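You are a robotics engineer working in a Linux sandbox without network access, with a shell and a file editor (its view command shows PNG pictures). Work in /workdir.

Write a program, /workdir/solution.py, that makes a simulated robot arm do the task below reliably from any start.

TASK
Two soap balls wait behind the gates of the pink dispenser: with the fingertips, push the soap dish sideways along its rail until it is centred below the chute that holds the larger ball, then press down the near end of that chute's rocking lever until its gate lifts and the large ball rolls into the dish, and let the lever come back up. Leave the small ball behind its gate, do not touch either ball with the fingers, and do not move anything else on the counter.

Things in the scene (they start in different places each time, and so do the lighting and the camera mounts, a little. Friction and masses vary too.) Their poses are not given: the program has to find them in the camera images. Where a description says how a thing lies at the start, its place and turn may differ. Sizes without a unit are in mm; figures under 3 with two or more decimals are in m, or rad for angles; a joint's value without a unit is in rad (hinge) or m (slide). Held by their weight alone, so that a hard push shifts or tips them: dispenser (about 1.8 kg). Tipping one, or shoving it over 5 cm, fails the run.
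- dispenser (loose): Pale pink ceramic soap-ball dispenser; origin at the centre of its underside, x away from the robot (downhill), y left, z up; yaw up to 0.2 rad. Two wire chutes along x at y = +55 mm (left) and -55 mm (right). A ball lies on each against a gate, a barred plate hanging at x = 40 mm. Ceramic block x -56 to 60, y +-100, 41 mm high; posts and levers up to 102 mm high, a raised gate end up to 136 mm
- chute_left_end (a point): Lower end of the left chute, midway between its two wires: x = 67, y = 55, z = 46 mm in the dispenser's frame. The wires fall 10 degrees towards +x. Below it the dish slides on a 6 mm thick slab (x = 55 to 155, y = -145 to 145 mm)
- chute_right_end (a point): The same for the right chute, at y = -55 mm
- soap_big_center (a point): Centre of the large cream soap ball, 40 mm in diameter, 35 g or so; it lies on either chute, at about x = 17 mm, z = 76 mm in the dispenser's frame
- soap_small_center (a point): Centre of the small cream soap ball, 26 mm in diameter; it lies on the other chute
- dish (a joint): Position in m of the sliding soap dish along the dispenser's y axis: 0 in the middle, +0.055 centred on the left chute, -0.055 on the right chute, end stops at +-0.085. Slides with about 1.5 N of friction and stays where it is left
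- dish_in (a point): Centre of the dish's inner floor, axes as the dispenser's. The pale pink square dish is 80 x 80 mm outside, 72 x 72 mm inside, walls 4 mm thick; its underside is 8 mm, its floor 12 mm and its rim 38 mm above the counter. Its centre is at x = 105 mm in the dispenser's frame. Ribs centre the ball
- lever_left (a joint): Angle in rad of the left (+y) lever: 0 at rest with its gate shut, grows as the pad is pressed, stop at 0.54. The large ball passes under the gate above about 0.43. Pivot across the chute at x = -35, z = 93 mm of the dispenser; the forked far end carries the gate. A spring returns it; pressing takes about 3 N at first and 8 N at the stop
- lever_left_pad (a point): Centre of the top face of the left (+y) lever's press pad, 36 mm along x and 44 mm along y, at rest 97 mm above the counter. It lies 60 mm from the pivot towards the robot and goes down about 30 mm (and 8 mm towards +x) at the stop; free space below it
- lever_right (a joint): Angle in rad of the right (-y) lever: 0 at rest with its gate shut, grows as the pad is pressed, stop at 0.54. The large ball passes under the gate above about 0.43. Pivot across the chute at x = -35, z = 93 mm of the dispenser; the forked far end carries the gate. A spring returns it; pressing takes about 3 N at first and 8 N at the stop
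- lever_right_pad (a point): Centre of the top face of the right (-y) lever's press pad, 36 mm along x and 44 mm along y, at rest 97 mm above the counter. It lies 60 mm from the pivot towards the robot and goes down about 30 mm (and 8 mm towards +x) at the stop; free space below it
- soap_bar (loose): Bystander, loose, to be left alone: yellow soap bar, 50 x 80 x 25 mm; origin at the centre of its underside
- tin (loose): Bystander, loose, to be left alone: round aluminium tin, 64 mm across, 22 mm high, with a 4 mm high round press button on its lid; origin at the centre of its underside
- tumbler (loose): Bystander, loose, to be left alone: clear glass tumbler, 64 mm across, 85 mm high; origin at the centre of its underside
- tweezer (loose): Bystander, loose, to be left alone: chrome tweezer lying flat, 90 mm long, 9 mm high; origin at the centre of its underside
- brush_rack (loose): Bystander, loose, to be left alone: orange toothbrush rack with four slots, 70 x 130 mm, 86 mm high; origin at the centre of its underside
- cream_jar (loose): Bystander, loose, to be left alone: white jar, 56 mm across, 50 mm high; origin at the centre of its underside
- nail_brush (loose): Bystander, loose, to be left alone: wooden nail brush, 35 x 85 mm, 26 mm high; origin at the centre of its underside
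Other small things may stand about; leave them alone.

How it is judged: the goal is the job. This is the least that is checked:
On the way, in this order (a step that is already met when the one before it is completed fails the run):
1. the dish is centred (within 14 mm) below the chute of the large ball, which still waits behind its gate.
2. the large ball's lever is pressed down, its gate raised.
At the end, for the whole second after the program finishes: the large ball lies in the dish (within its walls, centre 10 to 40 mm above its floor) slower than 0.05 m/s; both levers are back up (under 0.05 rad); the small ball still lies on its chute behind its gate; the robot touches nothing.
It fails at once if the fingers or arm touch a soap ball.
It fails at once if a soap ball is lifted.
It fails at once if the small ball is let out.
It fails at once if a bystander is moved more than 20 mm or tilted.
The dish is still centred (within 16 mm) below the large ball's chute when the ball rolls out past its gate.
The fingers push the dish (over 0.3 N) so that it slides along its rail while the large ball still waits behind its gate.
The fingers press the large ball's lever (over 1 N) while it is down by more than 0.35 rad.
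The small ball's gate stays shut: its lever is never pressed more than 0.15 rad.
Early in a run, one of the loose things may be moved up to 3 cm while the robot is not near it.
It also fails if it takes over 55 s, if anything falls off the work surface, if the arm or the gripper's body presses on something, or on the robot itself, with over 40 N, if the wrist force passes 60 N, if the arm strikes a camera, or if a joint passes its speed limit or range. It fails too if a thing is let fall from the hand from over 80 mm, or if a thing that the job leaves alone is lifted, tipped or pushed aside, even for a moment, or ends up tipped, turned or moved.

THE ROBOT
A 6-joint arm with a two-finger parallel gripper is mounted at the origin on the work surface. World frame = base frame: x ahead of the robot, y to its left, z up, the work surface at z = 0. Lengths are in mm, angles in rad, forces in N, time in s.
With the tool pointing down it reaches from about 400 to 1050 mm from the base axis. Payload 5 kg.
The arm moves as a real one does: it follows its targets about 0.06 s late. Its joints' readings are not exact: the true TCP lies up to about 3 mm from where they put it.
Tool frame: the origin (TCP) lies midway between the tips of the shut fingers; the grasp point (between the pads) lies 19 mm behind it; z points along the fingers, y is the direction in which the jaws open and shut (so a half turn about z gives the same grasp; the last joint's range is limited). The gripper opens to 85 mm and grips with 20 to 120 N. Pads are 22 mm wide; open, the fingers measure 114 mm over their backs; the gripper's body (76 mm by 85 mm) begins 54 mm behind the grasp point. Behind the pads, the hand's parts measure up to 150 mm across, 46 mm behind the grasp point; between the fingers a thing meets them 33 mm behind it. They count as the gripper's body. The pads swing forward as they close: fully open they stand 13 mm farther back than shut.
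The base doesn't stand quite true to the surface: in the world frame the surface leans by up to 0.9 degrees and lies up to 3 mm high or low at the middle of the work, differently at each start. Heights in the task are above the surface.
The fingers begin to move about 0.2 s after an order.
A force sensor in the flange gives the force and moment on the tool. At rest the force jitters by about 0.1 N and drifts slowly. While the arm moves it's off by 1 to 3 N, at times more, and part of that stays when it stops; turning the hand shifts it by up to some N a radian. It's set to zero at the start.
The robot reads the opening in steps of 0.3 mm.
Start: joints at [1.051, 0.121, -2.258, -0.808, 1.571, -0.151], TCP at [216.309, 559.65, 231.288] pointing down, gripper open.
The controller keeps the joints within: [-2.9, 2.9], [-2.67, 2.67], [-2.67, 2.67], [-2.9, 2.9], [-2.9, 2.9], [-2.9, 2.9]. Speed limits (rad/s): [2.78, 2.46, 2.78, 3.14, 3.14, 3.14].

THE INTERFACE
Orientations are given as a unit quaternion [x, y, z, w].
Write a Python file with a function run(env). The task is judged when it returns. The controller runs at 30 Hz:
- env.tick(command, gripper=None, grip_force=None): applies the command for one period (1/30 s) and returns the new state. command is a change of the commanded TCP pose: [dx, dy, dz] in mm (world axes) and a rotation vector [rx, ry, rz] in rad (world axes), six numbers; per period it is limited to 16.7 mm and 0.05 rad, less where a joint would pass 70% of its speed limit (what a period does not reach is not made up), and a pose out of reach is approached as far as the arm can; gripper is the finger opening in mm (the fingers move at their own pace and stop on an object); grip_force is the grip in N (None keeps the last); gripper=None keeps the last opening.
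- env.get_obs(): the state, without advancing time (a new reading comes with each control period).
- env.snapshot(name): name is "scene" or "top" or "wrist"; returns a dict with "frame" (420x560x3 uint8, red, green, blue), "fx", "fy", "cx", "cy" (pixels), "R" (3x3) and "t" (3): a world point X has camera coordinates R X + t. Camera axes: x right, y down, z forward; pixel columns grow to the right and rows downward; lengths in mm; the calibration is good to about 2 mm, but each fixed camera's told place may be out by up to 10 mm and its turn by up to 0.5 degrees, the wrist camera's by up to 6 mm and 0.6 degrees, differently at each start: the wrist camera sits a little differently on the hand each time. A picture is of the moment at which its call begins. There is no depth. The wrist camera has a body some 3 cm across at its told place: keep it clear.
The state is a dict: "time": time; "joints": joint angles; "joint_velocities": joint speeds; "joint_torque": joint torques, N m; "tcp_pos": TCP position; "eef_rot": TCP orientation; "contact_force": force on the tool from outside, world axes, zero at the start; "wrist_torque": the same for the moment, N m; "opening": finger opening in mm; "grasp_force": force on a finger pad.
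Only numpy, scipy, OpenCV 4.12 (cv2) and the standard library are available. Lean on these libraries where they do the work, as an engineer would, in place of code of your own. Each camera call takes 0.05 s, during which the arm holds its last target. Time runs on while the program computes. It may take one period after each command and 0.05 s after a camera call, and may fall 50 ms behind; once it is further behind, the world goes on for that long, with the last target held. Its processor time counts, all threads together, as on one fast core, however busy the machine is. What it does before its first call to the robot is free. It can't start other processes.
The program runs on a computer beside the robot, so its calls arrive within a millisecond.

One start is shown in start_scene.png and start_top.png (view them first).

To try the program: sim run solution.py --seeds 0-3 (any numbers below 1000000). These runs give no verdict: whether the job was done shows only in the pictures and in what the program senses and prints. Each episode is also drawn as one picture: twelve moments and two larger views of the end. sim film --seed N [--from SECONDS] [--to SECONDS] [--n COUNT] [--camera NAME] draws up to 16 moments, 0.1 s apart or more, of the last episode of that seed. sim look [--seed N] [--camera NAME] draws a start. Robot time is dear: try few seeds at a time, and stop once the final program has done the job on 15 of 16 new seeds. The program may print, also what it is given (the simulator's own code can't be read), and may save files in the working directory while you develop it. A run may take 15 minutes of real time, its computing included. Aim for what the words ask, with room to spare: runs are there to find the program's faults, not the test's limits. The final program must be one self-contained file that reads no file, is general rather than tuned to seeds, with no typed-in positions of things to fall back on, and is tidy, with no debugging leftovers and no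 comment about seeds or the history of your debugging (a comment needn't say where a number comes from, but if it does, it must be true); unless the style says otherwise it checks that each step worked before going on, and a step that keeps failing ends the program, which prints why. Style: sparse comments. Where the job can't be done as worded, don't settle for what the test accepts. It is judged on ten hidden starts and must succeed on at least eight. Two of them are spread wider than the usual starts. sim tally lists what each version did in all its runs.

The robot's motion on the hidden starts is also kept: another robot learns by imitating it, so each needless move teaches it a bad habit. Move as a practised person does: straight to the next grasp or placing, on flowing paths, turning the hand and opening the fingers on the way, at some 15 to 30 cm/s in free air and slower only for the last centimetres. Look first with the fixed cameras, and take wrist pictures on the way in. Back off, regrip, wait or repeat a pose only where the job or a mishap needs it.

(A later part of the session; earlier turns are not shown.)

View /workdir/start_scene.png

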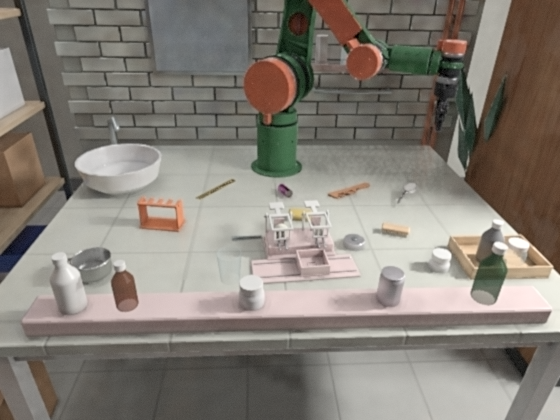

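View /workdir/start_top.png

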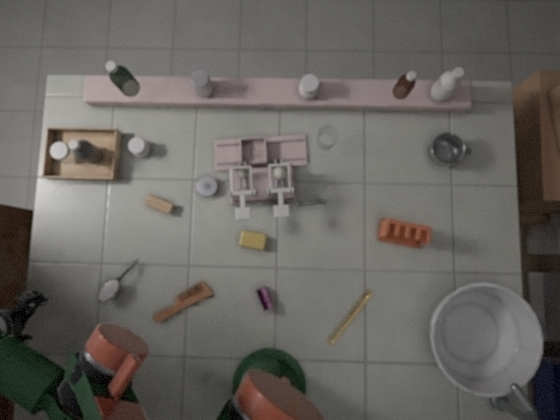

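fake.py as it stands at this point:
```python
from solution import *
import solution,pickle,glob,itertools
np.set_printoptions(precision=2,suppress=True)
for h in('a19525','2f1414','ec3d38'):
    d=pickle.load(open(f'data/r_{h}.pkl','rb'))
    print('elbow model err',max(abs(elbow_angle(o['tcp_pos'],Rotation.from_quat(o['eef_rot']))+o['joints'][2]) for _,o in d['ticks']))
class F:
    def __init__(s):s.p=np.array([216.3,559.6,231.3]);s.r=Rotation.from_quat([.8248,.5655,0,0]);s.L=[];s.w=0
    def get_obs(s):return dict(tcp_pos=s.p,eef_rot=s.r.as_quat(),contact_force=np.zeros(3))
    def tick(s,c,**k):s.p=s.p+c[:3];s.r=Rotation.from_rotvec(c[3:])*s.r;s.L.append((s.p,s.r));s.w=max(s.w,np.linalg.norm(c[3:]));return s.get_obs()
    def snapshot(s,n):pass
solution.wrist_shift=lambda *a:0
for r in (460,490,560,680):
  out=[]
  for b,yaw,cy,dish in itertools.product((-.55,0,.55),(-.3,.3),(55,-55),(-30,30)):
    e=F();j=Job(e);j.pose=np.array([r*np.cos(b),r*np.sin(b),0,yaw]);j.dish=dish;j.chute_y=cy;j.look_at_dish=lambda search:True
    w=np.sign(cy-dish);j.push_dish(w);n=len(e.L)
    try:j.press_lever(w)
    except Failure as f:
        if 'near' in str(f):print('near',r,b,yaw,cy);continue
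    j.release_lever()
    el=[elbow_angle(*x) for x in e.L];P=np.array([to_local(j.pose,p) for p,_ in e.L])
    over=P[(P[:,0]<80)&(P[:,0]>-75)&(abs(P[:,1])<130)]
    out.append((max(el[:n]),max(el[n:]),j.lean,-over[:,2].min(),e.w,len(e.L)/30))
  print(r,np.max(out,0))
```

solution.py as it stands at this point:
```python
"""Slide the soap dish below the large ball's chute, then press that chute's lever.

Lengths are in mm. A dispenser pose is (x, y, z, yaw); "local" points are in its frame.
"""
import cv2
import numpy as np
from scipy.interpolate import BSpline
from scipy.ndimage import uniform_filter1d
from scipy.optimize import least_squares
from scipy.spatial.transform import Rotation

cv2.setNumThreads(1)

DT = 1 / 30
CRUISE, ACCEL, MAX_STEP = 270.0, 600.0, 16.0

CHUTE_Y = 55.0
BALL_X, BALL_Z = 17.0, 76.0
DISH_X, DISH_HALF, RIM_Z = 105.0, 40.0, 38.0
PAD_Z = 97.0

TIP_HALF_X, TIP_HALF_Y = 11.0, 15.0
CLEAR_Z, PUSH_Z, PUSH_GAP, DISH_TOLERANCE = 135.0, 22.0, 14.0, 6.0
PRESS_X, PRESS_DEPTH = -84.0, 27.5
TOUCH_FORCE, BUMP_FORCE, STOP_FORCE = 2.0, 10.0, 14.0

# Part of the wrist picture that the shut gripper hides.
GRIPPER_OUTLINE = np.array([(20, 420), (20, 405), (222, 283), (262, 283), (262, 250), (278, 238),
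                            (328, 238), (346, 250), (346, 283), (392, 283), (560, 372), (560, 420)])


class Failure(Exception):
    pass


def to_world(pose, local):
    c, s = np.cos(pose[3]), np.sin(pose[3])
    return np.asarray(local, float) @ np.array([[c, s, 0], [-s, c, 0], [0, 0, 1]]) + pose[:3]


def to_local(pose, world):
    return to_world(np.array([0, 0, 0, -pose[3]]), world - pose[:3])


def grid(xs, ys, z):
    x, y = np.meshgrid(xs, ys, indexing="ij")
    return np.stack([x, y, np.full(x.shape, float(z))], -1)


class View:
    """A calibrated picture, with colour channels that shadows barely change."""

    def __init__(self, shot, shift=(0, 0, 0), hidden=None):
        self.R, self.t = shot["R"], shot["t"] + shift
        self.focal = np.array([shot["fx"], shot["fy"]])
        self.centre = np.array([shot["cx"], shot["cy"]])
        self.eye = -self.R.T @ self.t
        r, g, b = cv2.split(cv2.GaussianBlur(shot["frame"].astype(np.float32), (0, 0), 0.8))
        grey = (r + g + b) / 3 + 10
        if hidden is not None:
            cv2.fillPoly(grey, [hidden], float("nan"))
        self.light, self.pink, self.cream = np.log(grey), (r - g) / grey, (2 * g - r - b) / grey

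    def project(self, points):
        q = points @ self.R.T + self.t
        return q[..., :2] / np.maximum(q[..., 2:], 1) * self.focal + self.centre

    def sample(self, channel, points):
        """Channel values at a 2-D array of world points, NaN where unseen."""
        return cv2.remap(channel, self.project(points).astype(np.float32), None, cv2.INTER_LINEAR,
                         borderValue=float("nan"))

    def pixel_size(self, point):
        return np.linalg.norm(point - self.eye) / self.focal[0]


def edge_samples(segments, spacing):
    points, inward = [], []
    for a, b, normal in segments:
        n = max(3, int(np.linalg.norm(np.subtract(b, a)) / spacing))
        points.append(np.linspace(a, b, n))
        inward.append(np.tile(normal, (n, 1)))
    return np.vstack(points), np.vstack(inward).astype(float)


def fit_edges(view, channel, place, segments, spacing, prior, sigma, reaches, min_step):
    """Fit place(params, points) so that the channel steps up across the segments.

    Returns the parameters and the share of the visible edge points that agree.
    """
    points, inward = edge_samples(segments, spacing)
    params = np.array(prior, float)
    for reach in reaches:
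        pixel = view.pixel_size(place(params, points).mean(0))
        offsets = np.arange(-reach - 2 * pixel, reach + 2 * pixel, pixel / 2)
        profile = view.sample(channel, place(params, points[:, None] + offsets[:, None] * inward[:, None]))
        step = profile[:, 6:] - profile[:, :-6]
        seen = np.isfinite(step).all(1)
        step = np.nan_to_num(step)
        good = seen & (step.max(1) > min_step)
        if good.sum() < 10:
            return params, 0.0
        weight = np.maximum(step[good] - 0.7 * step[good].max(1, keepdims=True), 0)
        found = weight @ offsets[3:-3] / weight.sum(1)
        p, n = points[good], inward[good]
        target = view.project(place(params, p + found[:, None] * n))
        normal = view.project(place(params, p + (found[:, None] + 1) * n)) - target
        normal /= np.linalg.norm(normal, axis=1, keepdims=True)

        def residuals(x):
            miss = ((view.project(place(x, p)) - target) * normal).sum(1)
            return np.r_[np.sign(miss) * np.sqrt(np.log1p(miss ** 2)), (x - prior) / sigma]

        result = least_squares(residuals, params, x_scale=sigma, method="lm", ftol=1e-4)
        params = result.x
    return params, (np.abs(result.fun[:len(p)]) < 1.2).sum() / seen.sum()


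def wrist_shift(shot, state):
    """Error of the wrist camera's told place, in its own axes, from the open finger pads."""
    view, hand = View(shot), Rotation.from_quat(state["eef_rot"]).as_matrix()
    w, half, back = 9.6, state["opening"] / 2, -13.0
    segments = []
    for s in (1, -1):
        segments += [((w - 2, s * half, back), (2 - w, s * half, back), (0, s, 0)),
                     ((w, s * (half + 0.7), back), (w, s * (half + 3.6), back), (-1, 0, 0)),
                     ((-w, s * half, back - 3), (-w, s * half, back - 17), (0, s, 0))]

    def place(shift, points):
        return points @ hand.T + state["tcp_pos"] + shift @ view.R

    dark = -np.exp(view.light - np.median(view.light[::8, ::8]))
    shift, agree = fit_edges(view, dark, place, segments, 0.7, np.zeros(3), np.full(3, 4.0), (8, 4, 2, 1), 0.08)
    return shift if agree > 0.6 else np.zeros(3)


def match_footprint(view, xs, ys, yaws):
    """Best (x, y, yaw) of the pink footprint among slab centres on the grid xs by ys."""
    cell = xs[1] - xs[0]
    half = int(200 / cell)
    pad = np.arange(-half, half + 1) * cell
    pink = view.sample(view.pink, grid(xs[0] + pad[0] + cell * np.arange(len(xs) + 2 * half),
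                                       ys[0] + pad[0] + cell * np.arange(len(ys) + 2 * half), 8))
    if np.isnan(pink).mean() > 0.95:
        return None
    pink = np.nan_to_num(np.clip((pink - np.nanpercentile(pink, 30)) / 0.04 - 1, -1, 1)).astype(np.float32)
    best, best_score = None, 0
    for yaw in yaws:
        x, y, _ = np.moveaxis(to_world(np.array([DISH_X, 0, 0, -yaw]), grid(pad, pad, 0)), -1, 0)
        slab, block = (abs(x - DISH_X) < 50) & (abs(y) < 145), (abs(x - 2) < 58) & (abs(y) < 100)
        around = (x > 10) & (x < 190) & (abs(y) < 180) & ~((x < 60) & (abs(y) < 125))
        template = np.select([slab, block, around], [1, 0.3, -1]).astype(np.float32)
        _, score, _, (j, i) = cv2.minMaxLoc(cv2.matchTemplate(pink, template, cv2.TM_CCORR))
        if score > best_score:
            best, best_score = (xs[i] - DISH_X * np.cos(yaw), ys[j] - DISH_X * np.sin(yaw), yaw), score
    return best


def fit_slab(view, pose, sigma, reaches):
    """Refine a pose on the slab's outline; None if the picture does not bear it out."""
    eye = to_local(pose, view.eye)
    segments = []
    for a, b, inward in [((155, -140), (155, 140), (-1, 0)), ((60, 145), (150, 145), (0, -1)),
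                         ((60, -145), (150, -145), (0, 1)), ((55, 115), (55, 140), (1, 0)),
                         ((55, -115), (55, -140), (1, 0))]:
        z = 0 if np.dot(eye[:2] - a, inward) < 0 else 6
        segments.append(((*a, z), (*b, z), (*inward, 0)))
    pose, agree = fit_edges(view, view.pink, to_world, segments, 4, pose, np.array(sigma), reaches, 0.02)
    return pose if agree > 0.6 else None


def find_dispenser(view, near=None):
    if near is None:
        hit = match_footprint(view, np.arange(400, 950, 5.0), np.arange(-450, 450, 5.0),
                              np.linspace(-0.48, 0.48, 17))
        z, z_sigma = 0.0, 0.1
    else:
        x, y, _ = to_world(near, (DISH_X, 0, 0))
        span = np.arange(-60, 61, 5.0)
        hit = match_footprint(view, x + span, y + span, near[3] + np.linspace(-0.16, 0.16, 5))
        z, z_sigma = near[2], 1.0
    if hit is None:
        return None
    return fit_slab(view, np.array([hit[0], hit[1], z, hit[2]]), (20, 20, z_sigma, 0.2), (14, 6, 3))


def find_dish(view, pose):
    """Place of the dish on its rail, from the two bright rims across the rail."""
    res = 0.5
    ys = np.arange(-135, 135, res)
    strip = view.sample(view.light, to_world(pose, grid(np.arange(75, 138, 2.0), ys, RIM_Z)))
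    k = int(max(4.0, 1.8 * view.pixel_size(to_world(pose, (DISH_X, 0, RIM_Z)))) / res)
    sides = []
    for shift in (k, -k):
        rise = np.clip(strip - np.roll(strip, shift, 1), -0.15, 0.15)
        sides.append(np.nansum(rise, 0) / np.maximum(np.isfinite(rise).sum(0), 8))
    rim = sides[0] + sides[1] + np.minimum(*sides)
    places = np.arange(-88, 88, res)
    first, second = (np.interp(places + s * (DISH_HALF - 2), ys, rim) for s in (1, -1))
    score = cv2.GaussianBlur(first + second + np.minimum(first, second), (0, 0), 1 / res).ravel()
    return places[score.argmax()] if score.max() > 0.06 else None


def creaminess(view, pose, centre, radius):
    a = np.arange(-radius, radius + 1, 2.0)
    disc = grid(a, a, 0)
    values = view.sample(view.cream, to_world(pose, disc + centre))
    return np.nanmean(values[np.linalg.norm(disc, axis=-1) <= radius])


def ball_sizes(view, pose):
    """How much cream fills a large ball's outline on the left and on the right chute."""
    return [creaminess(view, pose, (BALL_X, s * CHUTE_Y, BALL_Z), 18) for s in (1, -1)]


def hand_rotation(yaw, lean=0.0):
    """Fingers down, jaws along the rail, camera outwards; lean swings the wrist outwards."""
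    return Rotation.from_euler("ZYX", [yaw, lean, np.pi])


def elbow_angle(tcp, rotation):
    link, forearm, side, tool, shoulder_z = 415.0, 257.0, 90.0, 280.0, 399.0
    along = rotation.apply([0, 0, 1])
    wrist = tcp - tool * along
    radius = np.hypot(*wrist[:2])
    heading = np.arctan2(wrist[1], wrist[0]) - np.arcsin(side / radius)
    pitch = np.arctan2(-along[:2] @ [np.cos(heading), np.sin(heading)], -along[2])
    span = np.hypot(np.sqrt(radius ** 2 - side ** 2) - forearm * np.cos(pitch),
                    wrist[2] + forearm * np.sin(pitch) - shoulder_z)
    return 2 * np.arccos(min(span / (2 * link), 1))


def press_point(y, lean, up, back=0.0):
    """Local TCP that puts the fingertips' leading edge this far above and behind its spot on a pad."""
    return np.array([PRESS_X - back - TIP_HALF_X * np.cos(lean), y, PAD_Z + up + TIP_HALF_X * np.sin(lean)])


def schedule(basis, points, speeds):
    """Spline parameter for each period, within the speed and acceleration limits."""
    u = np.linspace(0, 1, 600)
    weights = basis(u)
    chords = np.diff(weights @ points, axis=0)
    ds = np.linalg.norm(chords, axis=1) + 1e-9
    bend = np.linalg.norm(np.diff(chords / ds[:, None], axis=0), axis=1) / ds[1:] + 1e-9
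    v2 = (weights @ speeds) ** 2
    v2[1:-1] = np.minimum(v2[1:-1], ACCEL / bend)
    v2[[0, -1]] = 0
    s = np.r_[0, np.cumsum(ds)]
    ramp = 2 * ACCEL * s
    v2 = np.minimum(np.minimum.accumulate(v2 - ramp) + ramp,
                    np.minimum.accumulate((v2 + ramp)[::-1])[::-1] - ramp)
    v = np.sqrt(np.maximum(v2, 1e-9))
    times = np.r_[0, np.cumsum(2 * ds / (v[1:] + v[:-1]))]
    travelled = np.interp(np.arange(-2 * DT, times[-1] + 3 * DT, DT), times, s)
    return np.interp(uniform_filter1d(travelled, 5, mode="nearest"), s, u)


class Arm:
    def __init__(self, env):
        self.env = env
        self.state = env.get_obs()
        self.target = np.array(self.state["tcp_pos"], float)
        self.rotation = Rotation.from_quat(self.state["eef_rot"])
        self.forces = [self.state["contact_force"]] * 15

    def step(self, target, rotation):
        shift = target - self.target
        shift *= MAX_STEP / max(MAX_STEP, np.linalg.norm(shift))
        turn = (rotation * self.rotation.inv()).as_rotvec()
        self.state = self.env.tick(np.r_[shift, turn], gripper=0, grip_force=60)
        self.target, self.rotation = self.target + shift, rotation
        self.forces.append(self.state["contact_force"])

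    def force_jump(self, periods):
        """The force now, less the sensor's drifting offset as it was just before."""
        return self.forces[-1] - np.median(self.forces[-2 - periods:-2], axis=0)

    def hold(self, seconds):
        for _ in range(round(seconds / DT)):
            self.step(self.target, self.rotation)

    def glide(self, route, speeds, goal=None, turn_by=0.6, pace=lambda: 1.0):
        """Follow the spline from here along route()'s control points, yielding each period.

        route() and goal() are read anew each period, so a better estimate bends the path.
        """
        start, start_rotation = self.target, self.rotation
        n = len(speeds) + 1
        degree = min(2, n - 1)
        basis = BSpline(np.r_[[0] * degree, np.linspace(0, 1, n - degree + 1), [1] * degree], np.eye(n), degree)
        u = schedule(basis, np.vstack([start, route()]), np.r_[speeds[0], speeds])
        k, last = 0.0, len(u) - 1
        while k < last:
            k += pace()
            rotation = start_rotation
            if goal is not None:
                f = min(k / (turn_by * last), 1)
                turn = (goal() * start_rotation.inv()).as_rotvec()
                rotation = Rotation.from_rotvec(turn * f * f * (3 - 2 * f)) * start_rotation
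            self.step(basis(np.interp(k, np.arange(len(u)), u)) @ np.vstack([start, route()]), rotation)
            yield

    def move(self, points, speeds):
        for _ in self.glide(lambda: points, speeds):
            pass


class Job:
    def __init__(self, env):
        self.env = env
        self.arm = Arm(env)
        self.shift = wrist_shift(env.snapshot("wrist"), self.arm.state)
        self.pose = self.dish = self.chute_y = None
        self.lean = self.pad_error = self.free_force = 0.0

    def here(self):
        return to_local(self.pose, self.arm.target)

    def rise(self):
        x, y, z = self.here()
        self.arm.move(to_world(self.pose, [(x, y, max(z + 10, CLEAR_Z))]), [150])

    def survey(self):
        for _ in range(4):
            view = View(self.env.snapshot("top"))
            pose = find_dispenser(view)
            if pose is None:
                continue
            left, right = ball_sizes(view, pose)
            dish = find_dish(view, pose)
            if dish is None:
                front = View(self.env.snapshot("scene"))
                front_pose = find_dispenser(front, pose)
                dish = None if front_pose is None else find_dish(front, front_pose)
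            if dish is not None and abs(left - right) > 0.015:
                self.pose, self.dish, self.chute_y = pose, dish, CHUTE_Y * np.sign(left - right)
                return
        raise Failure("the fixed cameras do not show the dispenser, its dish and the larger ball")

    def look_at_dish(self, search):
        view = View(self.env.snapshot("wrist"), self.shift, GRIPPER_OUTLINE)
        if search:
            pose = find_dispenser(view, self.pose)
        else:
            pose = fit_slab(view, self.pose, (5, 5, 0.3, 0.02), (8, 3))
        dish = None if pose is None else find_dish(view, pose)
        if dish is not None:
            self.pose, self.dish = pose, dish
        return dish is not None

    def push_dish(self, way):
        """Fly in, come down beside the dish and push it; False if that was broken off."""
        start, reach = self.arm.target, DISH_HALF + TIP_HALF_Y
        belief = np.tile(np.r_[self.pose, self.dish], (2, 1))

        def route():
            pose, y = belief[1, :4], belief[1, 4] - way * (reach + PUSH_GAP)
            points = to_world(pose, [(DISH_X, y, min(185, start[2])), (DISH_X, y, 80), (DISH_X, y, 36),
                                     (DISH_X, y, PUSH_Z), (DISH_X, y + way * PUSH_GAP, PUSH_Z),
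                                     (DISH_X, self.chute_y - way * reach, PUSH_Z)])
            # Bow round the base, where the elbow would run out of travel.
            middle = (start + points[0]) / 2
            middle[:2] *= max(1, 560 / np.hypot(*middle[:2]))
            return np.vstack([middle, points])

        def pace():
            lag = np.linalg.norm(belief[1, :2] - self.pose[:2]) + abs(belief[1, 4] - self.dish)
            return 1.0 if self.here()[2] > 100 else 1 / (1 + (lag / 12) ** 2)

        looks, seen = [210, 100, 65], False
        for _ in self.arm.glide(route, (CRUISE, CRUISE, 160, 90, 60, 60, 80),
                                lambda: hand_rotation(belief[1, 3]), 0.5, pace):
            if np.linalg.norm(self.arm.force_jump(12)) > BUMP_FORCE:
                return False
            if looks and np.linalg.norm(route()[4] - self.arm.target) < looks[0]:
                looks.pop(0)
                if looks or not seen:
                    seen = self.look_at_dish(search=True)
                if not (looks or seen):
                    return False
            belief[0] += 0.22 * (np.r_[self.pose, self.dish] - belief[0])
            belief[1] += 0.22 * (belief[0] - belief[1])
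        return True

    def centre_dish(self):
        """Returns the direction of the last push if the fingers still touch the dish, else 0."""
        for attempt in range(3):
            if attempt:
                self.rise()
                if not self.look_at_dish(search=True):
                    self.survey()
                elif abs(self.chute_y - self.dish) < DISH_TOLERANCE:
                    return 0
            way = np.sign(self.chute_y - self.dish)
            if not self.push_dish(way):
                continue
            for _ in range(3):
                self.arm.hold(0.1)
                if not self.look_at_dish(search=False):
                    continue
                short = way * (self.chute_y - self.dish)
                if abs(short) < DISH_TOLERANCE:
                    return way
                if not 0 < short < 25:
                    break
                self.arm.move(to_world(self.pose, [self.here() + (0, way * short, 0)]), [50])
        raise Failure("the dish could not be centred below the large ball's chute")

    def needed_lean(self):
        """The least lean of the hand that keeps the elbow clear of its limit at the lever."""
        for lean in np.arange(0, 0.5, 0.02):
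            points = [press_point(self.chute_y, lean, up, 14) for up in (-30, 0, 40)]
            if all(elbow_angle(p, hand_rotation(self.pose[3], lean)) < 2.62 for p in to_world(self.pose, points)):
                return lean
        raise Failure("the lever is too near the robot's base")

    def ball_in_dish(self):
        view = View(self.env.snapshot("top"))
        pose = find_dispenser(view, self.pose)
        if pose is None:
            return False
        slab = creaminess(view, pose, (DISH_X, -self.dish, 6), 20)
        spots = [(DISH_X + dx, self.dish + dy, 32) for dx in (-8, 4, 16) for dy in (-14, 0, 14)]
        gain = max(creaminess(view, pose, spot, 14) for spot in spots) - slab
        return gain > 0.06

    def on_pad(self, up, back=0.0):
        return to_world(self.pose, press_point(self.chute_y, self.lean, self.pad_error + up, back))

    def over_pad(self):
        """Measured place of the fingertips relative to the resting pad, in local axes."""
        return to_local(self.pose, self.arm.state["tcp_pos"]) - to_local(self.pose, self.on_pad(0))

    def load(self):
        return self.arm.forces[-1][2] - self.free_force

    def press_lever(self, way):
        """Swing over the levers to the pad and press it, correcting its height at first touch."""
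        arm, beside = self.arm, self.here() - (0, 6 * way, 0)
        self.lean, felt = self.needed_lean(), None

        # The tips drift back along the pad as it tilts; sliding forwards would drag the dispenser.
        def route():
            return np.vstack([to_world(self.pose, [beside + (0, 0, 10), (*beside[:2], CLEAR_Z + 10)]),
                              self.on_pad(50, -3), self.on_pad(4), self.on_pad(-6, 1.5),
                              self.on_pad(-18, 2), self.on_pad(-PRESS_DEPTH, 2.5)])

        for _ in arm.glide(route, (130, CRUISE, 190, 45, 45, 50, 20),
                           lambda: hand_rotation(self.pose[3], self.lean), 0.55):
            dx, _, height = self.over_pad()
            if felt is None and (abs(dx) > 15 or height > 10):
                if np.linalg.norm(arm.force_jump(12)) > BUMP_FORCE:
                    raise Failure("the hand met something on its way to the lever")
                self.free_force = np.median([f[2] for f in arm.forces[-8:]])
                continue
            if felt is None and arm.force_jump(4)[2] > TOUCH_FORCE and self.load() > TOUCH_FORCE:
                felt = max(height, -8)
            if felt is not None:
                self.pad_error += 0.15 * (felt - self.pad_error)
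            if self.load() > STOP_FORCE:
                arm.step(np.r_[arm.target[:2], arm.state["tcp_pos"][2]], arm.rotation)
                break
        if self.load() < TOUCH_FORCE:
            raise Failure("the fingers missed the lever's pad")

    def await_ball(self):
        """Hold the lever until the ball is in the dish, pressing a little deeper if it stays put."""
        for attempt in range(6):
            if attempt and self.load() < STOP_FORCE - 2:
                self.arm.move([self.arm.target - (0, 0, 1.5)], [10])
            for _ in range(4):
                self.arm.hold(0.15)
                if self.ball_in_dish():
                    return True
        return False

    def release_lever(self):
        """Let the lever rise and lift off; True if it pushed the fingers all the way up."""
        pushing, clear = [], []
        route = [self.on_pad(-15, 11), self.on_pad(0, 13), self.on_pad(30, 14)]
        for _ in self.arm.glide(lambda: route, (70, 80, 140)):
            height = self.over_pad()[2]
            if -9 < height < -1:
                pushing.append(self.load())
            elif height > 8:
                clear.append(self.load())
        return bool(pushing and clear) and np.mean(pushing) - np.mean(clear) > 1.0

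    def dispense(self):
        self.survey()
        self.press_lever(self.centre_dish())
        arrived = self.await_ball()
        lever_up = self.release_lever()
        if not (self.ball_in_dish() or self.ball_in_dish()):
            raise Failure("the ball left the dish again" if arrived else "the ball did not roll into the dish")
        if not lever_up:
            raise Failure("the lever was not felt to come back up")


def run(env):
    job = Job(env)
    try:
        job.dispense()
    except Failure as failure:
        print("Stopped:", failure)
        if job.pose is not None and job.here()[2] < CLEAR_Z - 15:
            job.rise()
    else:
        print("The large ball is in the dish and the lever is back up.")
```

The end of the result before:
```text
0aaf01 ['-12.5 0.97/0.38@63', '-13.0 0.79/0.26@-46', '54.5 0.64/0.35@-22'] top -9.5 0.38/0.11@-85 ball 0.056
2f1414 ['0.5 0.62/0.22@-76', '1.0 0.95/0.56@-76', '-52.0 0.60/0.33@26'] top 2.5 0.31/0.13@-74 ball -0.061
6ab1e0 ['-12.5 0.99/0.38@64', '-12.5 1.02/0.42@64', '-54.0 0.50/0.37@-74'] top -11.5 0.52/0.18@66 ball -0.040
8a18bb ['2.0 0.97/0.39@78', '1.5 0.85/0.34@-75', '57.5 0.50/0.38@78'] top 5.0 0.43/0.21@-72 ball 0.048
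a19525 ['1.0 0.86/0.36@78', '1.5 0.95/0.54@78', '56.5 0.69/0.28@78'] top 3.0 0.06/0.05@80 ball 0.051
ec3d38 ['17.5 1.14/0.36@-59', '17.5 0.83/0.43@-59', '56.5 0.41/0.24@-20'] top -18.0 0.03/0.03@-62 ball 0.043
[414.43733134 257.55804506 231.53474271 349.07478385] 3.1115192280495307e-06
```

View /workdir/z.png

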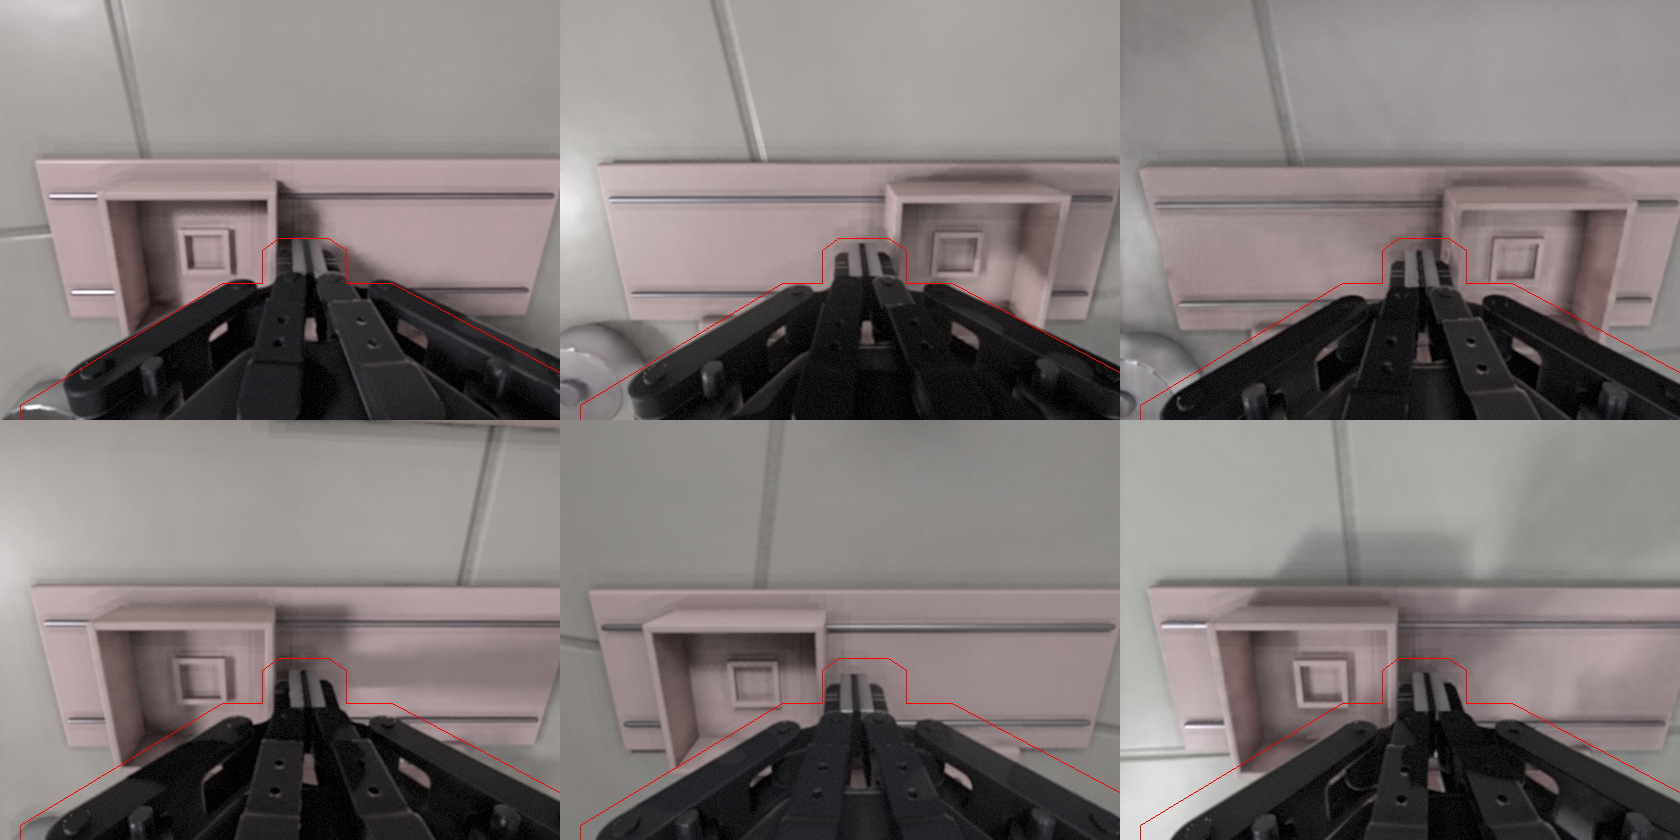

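```bash
cd /workdir; python3 - <<'E'
s=open('solution.py').read()
def rep(a,b):
    global s
    assert a in s,a
    s=s.replace(a,b)
rep("415.0, 257.0, 90.0, 280.0, 399.0","414.4, 257.6, 90.3, 231.5, 349.1")
rep("< 2.62","< 2.635")
rep("max(1, 560 /","max(1, 580 /")
rep('''[(20, 420), (20, 405), (222, 283), (262, 283), (262, 250), (278, 238),
                            (328, 238), (346, 250), (346, 283), (392, 283), (560, 372), (560, 420)]''','''[(10, 420), (10, 398), (215, 277), (260, 277), (260, 248), (276, 236),
                            (328, 236), (346, 248), (346, 277), (396, 277), (560, 362), (560, 420)]''')
rep('''def find_dish(view, pose):
    """Place of the dish on its rail, from the two bright rims across the rail."""''','''def find_dish(view, pose, around=0.0, within=88.0):
    """(score, place on the rail) of the dish, from its two bright rims across the rail."""''')
rep("places = np.arange(-88, 88, res)","places = around + np.arange(-within, within, res)")
rep("return places[score.argmax()] if score.max() > 0.06 else None","return score.max(), places[score.argmax()]")
rep('''            dish = find_dish(view, pose)
            if dish is None:
                front = View(self.env.snapshot("scene"))
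                front_pose = find_dispenser(front, pose)
                dish = None if front_pose is None else find_dish(front, front_pose)
            if dish is not None and abs(left - right) > 0.015:''','''            score, dish = find_dish(view, pose)
            if score < 0.2:
                front = View(self.env.snapshot("scene"))
                front_pose = find_dispenser(front, pose)
                if front_pose is not None:
                    score, dish = max((score, dish), find_dish(front, front_pose))
            if score > 0.02 and abs(left - right) > 0.015:''')
a=s.index("    def look_at_dish");b=s.index("    def push_dish")
s=s[:a]+'''    def look_at_dish(self, expected=None):
        """Update the estimates from a wrist picture, searching widely unless a dish place is expected."""
        view = View(self.env.snapshot("wrist"), self.shift, GRIPPER_OUTLINE)
        if expected is None:
            pose, window = find_dispenser(view, self.pose), ()
        else:
            pose, window = fit_slab(view, self.pose, (5, 5, 0.3, 0.02), (8, 3)), (expected, 14)
        if pose is None:
            return False
        score, dish = find_dish(view, pose, *window)
        if score < 0.15:
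            return False
        self.pose, self.dish = pose, dish
        return True

'''+s[b:]
rep("self.look_at_dish(search=True)","self.look_at_dish()")
rep("self.look_at_dish(search=False)","self.look_at_dish(self.here()[1] + way * PUSH_REACH)")
rep("start, reach = self.arm.target, DISH_HALF + TIP_HALF_Y","start = self.arm.target")
rep("(reach + PUSH_GAP)","(PUSH_REACH + PUSH_GAP)");rep("way * reach","way * PUSH_REACH")
rep("PRESS_X, PRESS_DEPTH =","PUSH_REACH = DISH_HALF + TIP_HALF_Y\nPRESS_X, PRESS_DEPTH =")
open('solution.py','w').write(s)
w=open('wrap.txt').read().replace("def look(self,search):","def look(self,search=None):");open('wrap.txt','w').write(w)
E
sed -i 's/lambda search:True/lambda *a:True/' fake.py; python3 fake.py
python3 - <<'E'
from solution import *
import pickle
rng=np.random.default_rng(0)
for name,(r0,r1,B,Y) in dict(usual=(518,620,.37,.2),wide=(490,650,.46,.27)).items():
    L=[]
    for _ in range(300):
        j=Job.__new__(Job);r=rng.uniform(r0,r1);b=rng.uniform(-B,B);j.pose=np.array([r*np.cos(b),r*np.sin(b),0,rng.uniform(-Y,Y)]);j.chute_y=rng.choice([55,-55])
        try:L.append(j.needed_lean())
        except Failure:L.append(9)
    print(name,np.percentile(L,[50,75,90,97,99,100]))
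for i in range(12):
    d=pickle.load(open(f'data/s{i}.pkl','rb'));v=View(d['top']);p=find_dispenser(v);vs=View(d['scene']);print(np.round(find_dish(v,p)+find_dish(vs,find_dispenser(vs,p)),2))
E
```

```text
elbow model err 9.604031836651927e-05
elbow model err 9.19314480656297e-05
elbow model err 9.158981644974418e-05
near 460 -0.55 0.3 55
near 460 -0.55 0.3 55
near 460 0.55 -0.3 -55
near 460 0.55 -0.3 -55
460 [   2.63    2.63    0.48 -134.46    0.04   10.77]
near 490 -0.55 0.3 55
near 490 -0.55 0.3 55
near 490 0.55 -0.3 -55
near 490 0.55 -0.3 -55
490 [   2.57    2.63    0.4  -133.98    0.04   10.83]
560 [   2.53    2.63    0.18 -133.98    0.04   10.97]
680 [   2.54    2.41    0.   -133.98    0.04   11.27]
usual [0.02 0.12 0.2  0.26 0.3  0.32]
wide [0.02 0.2  0.32 0.38 0.42 9.  ]
[  0.3  -24.5    0.61 -26.  ]
[0.06 3.   0.28 3.5 ]
[  0.33 -13.5    0.92 -15.5 ]
[0.44 4.5  0.7  3.  ]
[0.31 2.5  0.85 1.  ]
[  0.38  -9.5    0.56 -10.5 ]
[ 3.00e-02 -4.55e+01  7.00e-01  1.85e+01]
[  0.49 -11.     0.44  -9.  ]
[  0.35 -15.5    0.55 -13.5 ]
[ 0.53 16.5   0.65 16.  ]
[ 0.04 -7.    0.88 -8.5 ]
[0.3  5.5  0.82 3.5 ]
```

```bash
cd /workdir; python3 - <<'E'
s=open('solution.py').read()
def rep(a,b):
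    global s
    assert a in s,a
    s=s.replace(a,b)
a=s.index("def hand_rotation");b=s.index("def schedule")
s=s[:a]+'''def upright_hand(yaw):
    """Fingers down, jaws along the rail, camera outwards."""
    return Rotation.from_euler("ZX", [yaw, np.pi])


def arm_heading(wrist):
    return np.arctan2(wrist[1], wrist[0]) - np.arcsin(SIDE_OFFSET / np.hypot(*wrist[:2]))


def elbow_angle(tcp, rotation):
    along = rotation.apply([0, 0, 1])
    wrist = tcp - HAND_LENGTH * along
    heading = arm_heading(wrist)
    outwards = np.array([np.cos(heading), np.sin(heading), 0])
    pitch = np.arctan2(-along @ outwards, -along[2])
    span = np.hypot(wrist @ outwards - WRIST_LINK * np.cos(pitch),
                    wrist[2] + WRIST_LINK * np.sin(pitch) - SHOULDER_Z)
    return 2 * np.arccos(min(span / (2 * ARM_LINK), 1))


'''+s[b:]
rep("CHUTE_Y = 55.0\n","ARM_LINK, WRIST_LINK, HAND_LENGTH, SIDE_OFFSET, SHOULDER_Z = 414.4, 257.6, 231.5, 90.3, 349.1\nMAX_ELBOW = 2.635\n\nCHUTE_Y = 55.0\n")
rep("hand_rotation(belief[1, 3])","upright_hand(belief[1, 3])")
a=s.index("    def needed_lean");b=s.index("    def ball_in_dish")
s=s[:a]+'''    def choose_lean(self):
        """Lean the hand just enough to keep the elbow clear of its limit at the lever."""
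        heading = arm_heading(to_world(self.pose, (PRESS_X, self.chute_y, PAD_Z)))
        axis = np.array([-np.sin(heading), np.cos(heading), 0])
        for lean in np.arange(0, 0.45, 0.02):
            self.hand = Rotation.from_rotvec(lean * axis) * upright_hand(self.pose[3])
            if all(elbow_angle(self.on_pad(up, 14), self.hand) < MAX_ELBOW for up in (-30, 0, 40)):
                return
        raise Failure("the lever is too near the robot's base")

'''+s[b:]
rep('''        return to_world(self.pose, press_point(self.chute_y, self.lean, self.pad_error + up, back))''','''        """TCP that puts the fingertips' leading edge this far above and behind its spot on the pad."""
        spot = to_world(self.pose, (PRESS_X - back, self.chute_y, PAD_Z + self.pad_error + up))
        return spot - self.hand.apply([TIP_HALF_X, 0, 0])''')
rep('''        arm, beside = self.arm, self.here() - (0, 6 * way, 0)
        self.lean, felt = self.needed_lean(), None
''','''        arm, beside, felt = self.arm, self.here() - (0, 6 * way, 0), None
        self.choose_lean()
''')
rep(''',
                           lambda: hand_rotation(self.pose[3], self.lean), 0.55)''',", lambda: self.hand, 0.55)")
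rep("self.pose = self.dish = self.chute_y = None\n        self.lean = self.pad_error","self.pose = self.dish = self.chute_y = self.hand = None\n        self.pad_error")
open('solution.py','w').write(s)
w=open('wrap.txt').read().replace("self.pad_error,self.lean","self.pad_error,np.arccos(-self.hand.apply([0,0,1])[2].clip(-1,1))");open('wrap.txt','w').write(w)
E
sed -i 's/j.lean/np.arccos(-j.hand.apply([0,0,1])[2].clip(-1,1))/' fake.py; python3 fake.py
(cat solution.py wrap.txt; cat <<'E'
MAX_ELBOW=2.52
def sv2(self):
    sv(self);self.pose=self.pose+[22,-22,0,.06]
Job.survey=sv2
E
) > dbg.py; sim run dbg.py --seeds 9
```

```text
elbow model err 9.604031836696336e-05
elbow model err 9.19314480656297e-05
elbow model err 9.158981644974418e-05
near 460 -0.55 -0.3 55
near 460 -0.55 -0.3 55
near 460 0 -0.3 -55
near 460 0 -0.3 -55
near 460 0 0.3 55
near 460 0 0.3 55
near 460 0.55 -0.3 -55
near 460 0.55 -0.3 -55
near 460 0.55 0.3 -55
near 460 0.55 0.3 -55
460 [   2.63    2.63    0.44 -134.05    0.04   10.57]
490 [   2.57    2.63    0.38 -133.98    0.04   10.83]
560 [   2.53    2.63    0.14 -133.98    0.04   10.97]
680 [   2.54    2.41    0.   -133.98    0.04   11.27]
seed 9: ran (11.7 s)
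  peaks (forces smoothed over 0.04 s; joint_speed as a share of its limit): {'wrist_N': 8.86, 'joint_speed': 0.25}
  printed:
    survey [ 523.706 -147.134    0.006    0.104] 16.5 -55.0 [ 1.8  0.9 -1.4]
    look 2.8 True [ 518.791 -152.544   -0.577    0.102] 17.0 tcp [ 90.  197.8 193. ]
    look 3.58 True [ 517.801 -152.708   -3.802    0.103] 15.5 tcp [107.3  83.6 132.2]
    look 5.9 True [ 516.613 -153.372   -4.451    0.102] -53.00000011456981 tcp [106.5  -0.2  22.9]
    ball 9.15 True over [ -2.   -0.2 -27.4] load 7.9 paderr 3.9 lean 0.20
    ball 10.2 True over [-12.7  -1.   34.1] load 1.4 paderr 3.9 lean 0.20
    The large ball is in the dish and the lever is back up.
    moved [ 1.737  0.158 -3.768 -0.001]
    00db1a T 10.25 elbow -2.515
seed 9 drawn, picture: /workdir/pics/film_21_9.png
1 run
```

View /workdir/pics/film_21_9.png

```bash
cd /workdir; python3 - <<'E'
s=open('solution.py').read()
def rep(a,b):
    global s
    assert a in s,a
    s=s.replace(a,b)
rep("abs(dx) > 15 or height > 10","abs(dx) > 15 or height > 12")
rep('''            if felt is None and arm.force_jump(4)[2] > TOUCH_FORCE and self.load() > TOUCH_FORCE:
                felt = max(height, -8)
            if felt is not None:
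                self.pad_error += 0.15 * (felt - self.pad_error)
''','''            if self.load() < TOUCH_FORCE / 2:
                felt = None
            elif felt is None and min(arm.force_jump(4)[2], self.load()) > TOUCH_FORCE:
                felt = max(self.pad_error + height, -10)
            self.pad_error += 0.15 * ((felt or 0.0) - self.pad_error)
''')
rep('''        for attempt in range(6):
            if attempt and self.load() < STOP_FORCE - 2:
                self.arm.move([self.arm.target - (0, 0, 1.5)], [10])
            for _ in range(4):
                self.arm.hold(0.15)
                if self.ball_in_dish():
                    return True
        return False''','''        for _ in range(8):
            for _ in range(4):
                self.arm.hold(0.13)
                if self.ball_in_dish():
                    return True
            if self.load() > STOP_FORCE - 2:
                break
            self.arm.move([self.arm.target - (0, 0, 1.5)], [10])
        return False''')
open('solution.py','w').write(s)
E
sed -n '/^class Job/,$p' solution.py
```

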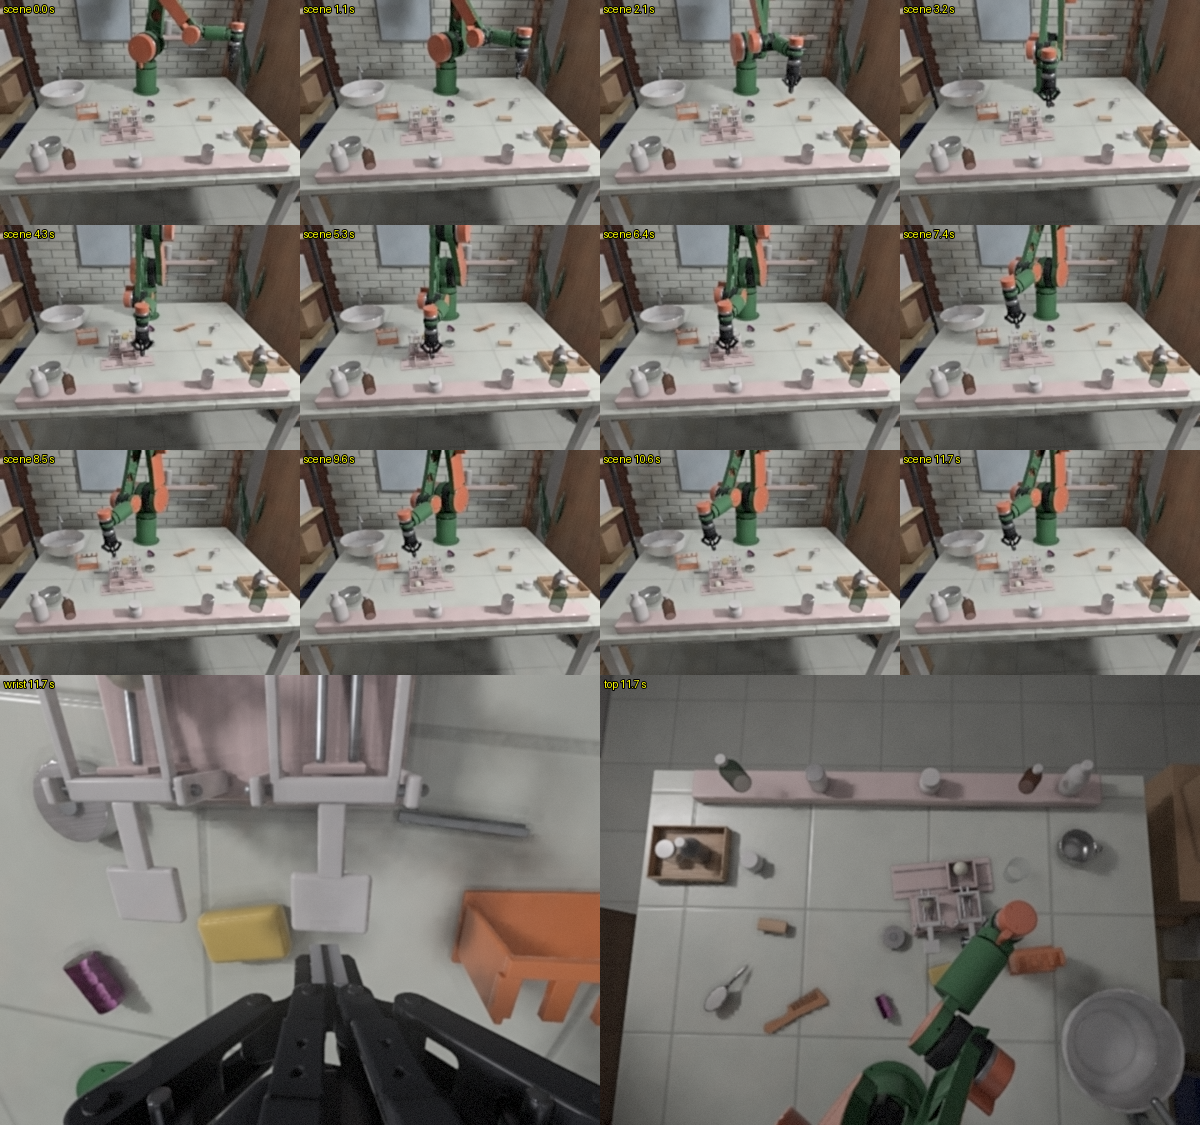

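```text
class Job:
    def __init__(self, env):
        self.env = env
        self.arm = Arm(env)
        self.shift = wrist_shift(env.snapshot("wrist"), self.arm.state)
        self.pose = self.dish = self.chute_y = self.hand = None
        self.pad_error = self.free_force = 0.0

    def here(self):
        return to_local(self.pose, self.arm.target)

    def rise(self):
        x, y, z = self.here()
        self.arm.move(to_world(self.pose, [(x, y, max(z + 10, CLEAR_Z))]), [150])

    def survey(self):
        for _ in range(4):
            view = View(self.env.snapshot("top"))
            pose = find_dispenser(view)
            if pose is None:
                continue
            left, right = ball_sizes(view, pose)
            score, dish = find_dish(view, pose)
            if score < 0.2:
                front = View(self.env.snapshot("scene"))
                front_pose = find_dispenser(front, pose)
                if front_pose is not None:
                    score, dish = max((score, dish), find_dish(front, front_pose))
            if score > 0.02 and abs(left - right) > 0.015:
                self.pose, self.dish, self.chute_y = pose, dish, CHUTE_Y * np.sign(left - right)
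                return
        raise Failure("the fixed cameras do not show the dispenser, its dish and the larger ball")

    def look_at_dish(self, expected=None):
        """Update the estimates from a wrist picture, searching widely unless a dish place is expected."""
        view = View(self.env.snapshot("wrist"), self.shift, GRIPPER_OUTLINE)
        if expected is None:
            pose, window = find_dispenser(view, self.pose), ()
        else:
            pose, window = fit_slab(view, self.pose, (5, 5, 0.3, 0.02), (8, 3)), (expected, 14)
        if pose is None:
            return False
        score, dish = find_dish(view, pose, *window)
        if score < 0.15:
            return False
        self.pose, self.dish = pose, dish
        return True

    def push_dish(self, way):
        """Fly in, come down beside the dish and push it; False if that was broken off."""
        start = self.arm.target
        belief = np.tile(np.r_[self.pose, self.dish], (2, 1))

        def route():
            pose, y = belief[1, :4], belief[1, 4] - way * (PUSH_REACH + PUSH_GAP)
            points = to_world(pose, [(DISH_X, y, min(185, start[2])), (DISH_X, y, 80), (DISH_X, y, 36),
                                     (DISH_X, y, PUSH_Z), (DISH_X, y + way * PUSH_GAP, PUSH_Z),
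                                     (DISH_X, self.chute_y - way * PUSH_REACH, PUSH_Z)])
            # Bow round the base, where the elbow would run out of travel.
            middle = (start + points[0]) / 2
            middle[:2] *= max(1, 580 / np.hypot(*middle[:2]))
            return np.vstack([middle, points])

        def pace():
            lag = np.linalg.norm(belief[1, :2] - self.pose[:2]) + abs(belief[1, 4] - self.dish)
            return 1.0 if self.here()[2] > 100 else 1 / (1 + (lag / 12) ** 2)

        looks, seen = [210, 100, 65], False
        for _ in self.arm.glide(route, (CRUISE, CRUISE, 160, 90, 60, 60, 80),
                                lambda: upright_hand(belief[1, 3]), 0.5, pace):
            if np.linalg.norm(self.arm.force_jump(12)) > BUMP_FORCE:
                return False
            if looks and np.linalg.norm(route()[4] - self.arm.target) < looks[0]:
                looks.pop(0)
                if looks or not seen:
                    seen = self.look_at_dish()
                if not (looks or seen):
                    return False
            belief[0] += 0.22 * (np.r_[self.pose, self.dish] - belief[0])
            belief[1] += 0.22 * (belief[0] - belief[1])
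        return True

    def centre_dish(self):
        """Returns the direction of the last push if the fingers still touch the dish, else 0."""
        for attempt in range(3):
            if attempt:
                self.rise()
                if not self.look_at_dish():
                    self.survey()
                elif abs(self.chute_y - self.dish) < DISH_TOLERANCE:
                    return 0
            way = np.sign(self.chute_y - self.dish)
            if not self.push_dish(way):
                continue
            for _ in range(3):
                self.arm.hold(0.1)
                if not self.look_at_dish(self.here()[1] + way * PUSH_REACH):
                    continue
                short = way * (self.chute_y - self.dish)
                if abs(short) < DISH_TOLERANCE:
                    return way
                if not 0 < short < 25:
                    break
                self.arm.move(to_world(self.pose, [self.here() + (0, way * short, 0)]), [50])
        raise Failure("the dish could not be centred below the large ball's chute")

    def choose_lean(self):
        """Lean the hand just enough to keep the elbow clear of its limit at the lever."""
        heading = arm_heading(to_world(self.pose, (PRESS_X, self.chute_y, PAD_Z)))
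        axis = np.array([-np.sin(heading), np.cos(heading), 0])
        for lean in np.arange(0, 0.45, 0.02):
            self.hand = Rotation.from_rotvec(lean * axis) * upright_hand(self.pose[3])
            if all(elbow_angle(self.on_pad(up, 14), self.hand) < MAX_ELBOW for up in (-30, 0, 40)):
                return
        raise Failure("the lever is too near the robot's base")

    def ball_in_dish(self):
        view = View(self.env.snapshot("top"))
        pose = find_dispenser(view, self.pose)
        if pose is None:
            return False
        slab = creaminess(view, pose, (DISH_X, -self.dish, 6), 20)
        spots = [(DISH_X + dx, self.dish + dy, 32) for dx in (-8, 4, 16) for dy in (-14, 0, 14)]
        gain = max(creaminess(view, pose, spot, 14) for spot in spots) - slab
        return gain > 0.06

    def on_pad(self, up, back=0.0):
        """TCP that puts the fingertips' leading edge this far above and behind its spot on the pad."""
        spot = to_world(self.pose, (PRESS_X - back, self.chute_y, PAD_Z + self.pad_error + up))
        return spot - self.hand.apply([TIP_HALF_X, 0, 0])

    def over_pad(self):
        """Measured place of the fingertips relative to the resting pad, in local axes."""
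        return to_local(self.pose, self.arm.state["tcp_pos"]) - to_local(self.pose, self.on_pad(0))

    def load(self):
        return self.arm.forces[-1][2] - self.free_force

    def press_lever(self, way):
        """Swing over the levers to the pad and press it, correcting its height at first touch."""
        arm, beside, felt = self.arm, self.here() - (0, 6 * way, 0), None
        self.choose_lean()

        # The tips drift back along the pad as it tilts; sliding forwards would drag the dispenser.
        def route():
            return np.vstack([to_world(self.pose, [beside + (0, 0, 10), (*beside[:2], CLEAR_Z + 10)]),
                              self.on_pad(50, -3), self.on_pad(4), self.on_pad(-6, 1.5),
                              self.on_pad(-18, 2), self.on_pad(-PRESS_DEPTH, 2.5)])

        for _ in arm.glide(route, (130, CRUISE, 190, 45, 45, 50, 20), lambda: self.hand, 0.55):
            dx, _, height = self.over_pad()
            if felt is None and (abs(dx) > 15 or height > 12):
                if np.linalg.norm(arm.force_jump(12)) > BUMP_FORCE:
                    raise Failure("the hand met something on its way to the lever")
                self.free_force = np.median([f[2] for f in arm.forces[-8:]])
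                continue
            if self.load() < TOUCH_FORCE / 2:
                felt = None
            elif felt is None and min(arm.force_jump(4)[2], self.load()) > TOUCH_FORCE:
                felt = max(self.pad_error + height, -10)
            self.pad_error += 0.15 * ((felt or 0.0) - self.pad_error)
            if self.load() > STOP_FORCE:
                arm.step(np.r_[arm.target[:2], arm.state["tcp_pos"][2]], arm.rotation)
                break
        if self.load() < TOUCH_FORCE:
            raise Failure("the fingers missed the lever's pad")

    def await_ball(self):
        """Hold the lever until the ball is in the dish, pressing a little deeper if it stays put."""
        for _ in range(8):
            for _ in range(4):
                self.arm.hold(0.13)
                if self.ball_in_dish():
                    return True
            if self.load() > STOP_FORCE - 2:
                break
            self.arm.move([self.arm.target - (0, 0, 1.5)], [10])
        return False

    def release_lever(self):
        """Let the lever rise and lift off; True if it pushed the fingers all the way up."""
        pushing, clear = [], []
        route = [self.on_pad(-15, 11), self.on_pad(0, 13), self.on_pad(30, 14)]
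        for _ in self.arm.glide(lambda: route, (70, 80, 140)):
            height = self.over_pad()[2]
            if -9 < height < -1:
                pushing.append(self.load())
            elif height > 8:
                clear.append(self.load())
        return bool(pushing and clear) and np.mean(pushing) - np.mean(clear) > 1.0

    def dispense(self):
        self.survey()
        self.press_lever(self.centre_dish())
        arrived = self.await_ball()
        lever_up = self.release_lever()
        if not (self.ball_in_dish() or self.ball_in_dish()):
            raise Failure("the ball left the dish again" if arrived else "the ball did not roll into the dish")
        if not lever_up:
            raise Failure("the lever was not felt to come back up")


def run(env):
    job = Job(env)
    try:
        job.dispense()
    except Failure as failure:
        print("Stopped:", failure)
        if job.pose is not None and job.here()[2] < CLEAR_Z - 15:
            job.rise()
    else:
        print("The large ball is in the dish and the lever is back up.")
```

```bash
cd /workdir; sed -i 's/if not (self.ball_in_dish() or self.ball_in_dish()):/if not any(self.ball_in_dish() for _ in range(3)):/' solution.py
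python3 - <<'E'
from solution import *
import pickle,glob
def gain(v,pose,dish):
    return round(float(max(creaminess(v,pose,(DISH_X+dx,dish+dy,32),14) for dx in(-8,4,16) for dy in(-14,0,14))-creaminess(v,pose,(DISH_X,-np.sign(dish)*90,6),20)),3)
o=[]
for i in range(12):
    d=pickle.load(open(f'data/s{i}.pkl','rb'));v=View(d['top']);p=find_dispenser(v);vs=View(d['scene']);o.append(gain(v,p,find_dish(vs,find_dispenser(vs,p))[1]))
print('empty',o);o=[]
for f in glob.glob('data/r_*'):
    d=pickle.load(open(f,'rb'));v=View(d['shots'][-3][1]);o.append(gain(v,find_dispenser(v,d['pose']),d['dish']))
print('full',o)
E
sim run solution.py --seeds 100-103 --film
```

```text
empty [-0.008, -0.007, -0.01, -0.008, -0.007, -0.005, -0.007, -0.013, -0.009, -0.003, -0.004, -0.011]
full [0.12, 0.127, 0.133, 0.131, 0.134, 0.132, 0.121]
seed 100: ran (11.4 s)
  peaks (forces smoothed over 0.04 s; joint_speed as a share of its limit): {'wrist_N': 8.95, 'joint_speed': 0.22}
  printed:
    The large ball is in the dish and the lever is back up.
seed 101: ran (11.92 s)
  peaks (forces smoothed over 0.04 s; joint_speed as a share of its limit): {'wrist_N': 9.46, 'joint_speed': 0.24}
  printed:
    The large ball is in the dish and the lever is back up.
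seed 102: ran (11.08 s)
  peaks (forces smoothed over 0.04 s; joint_speed as a share of its limit): {'wrist_N': 8.7, 'joint_speed': 0.2}
  printed:
    The large ball is in the dish and the lever is back up.
seed 103: ran (11.32 s)
  peaks (forces smoothed over 0.04 s; joint_speed as a share of its limit): {'wrist_N': 9.66, 'joint_speed': 0.2}
  printed:
    The large ball is in the dish and the lever is back up.
seed 100 drawn, picture: /workdir/pics/film_25_100.png
seed 101 drawn, picture: /workdir/pics/film_25_101.png
seed 102 drawn, picture: /workdir/pics/film_25_102.png
seed 103 drawn, picture: /workdir/pics/film_25_103.png
4 run
```

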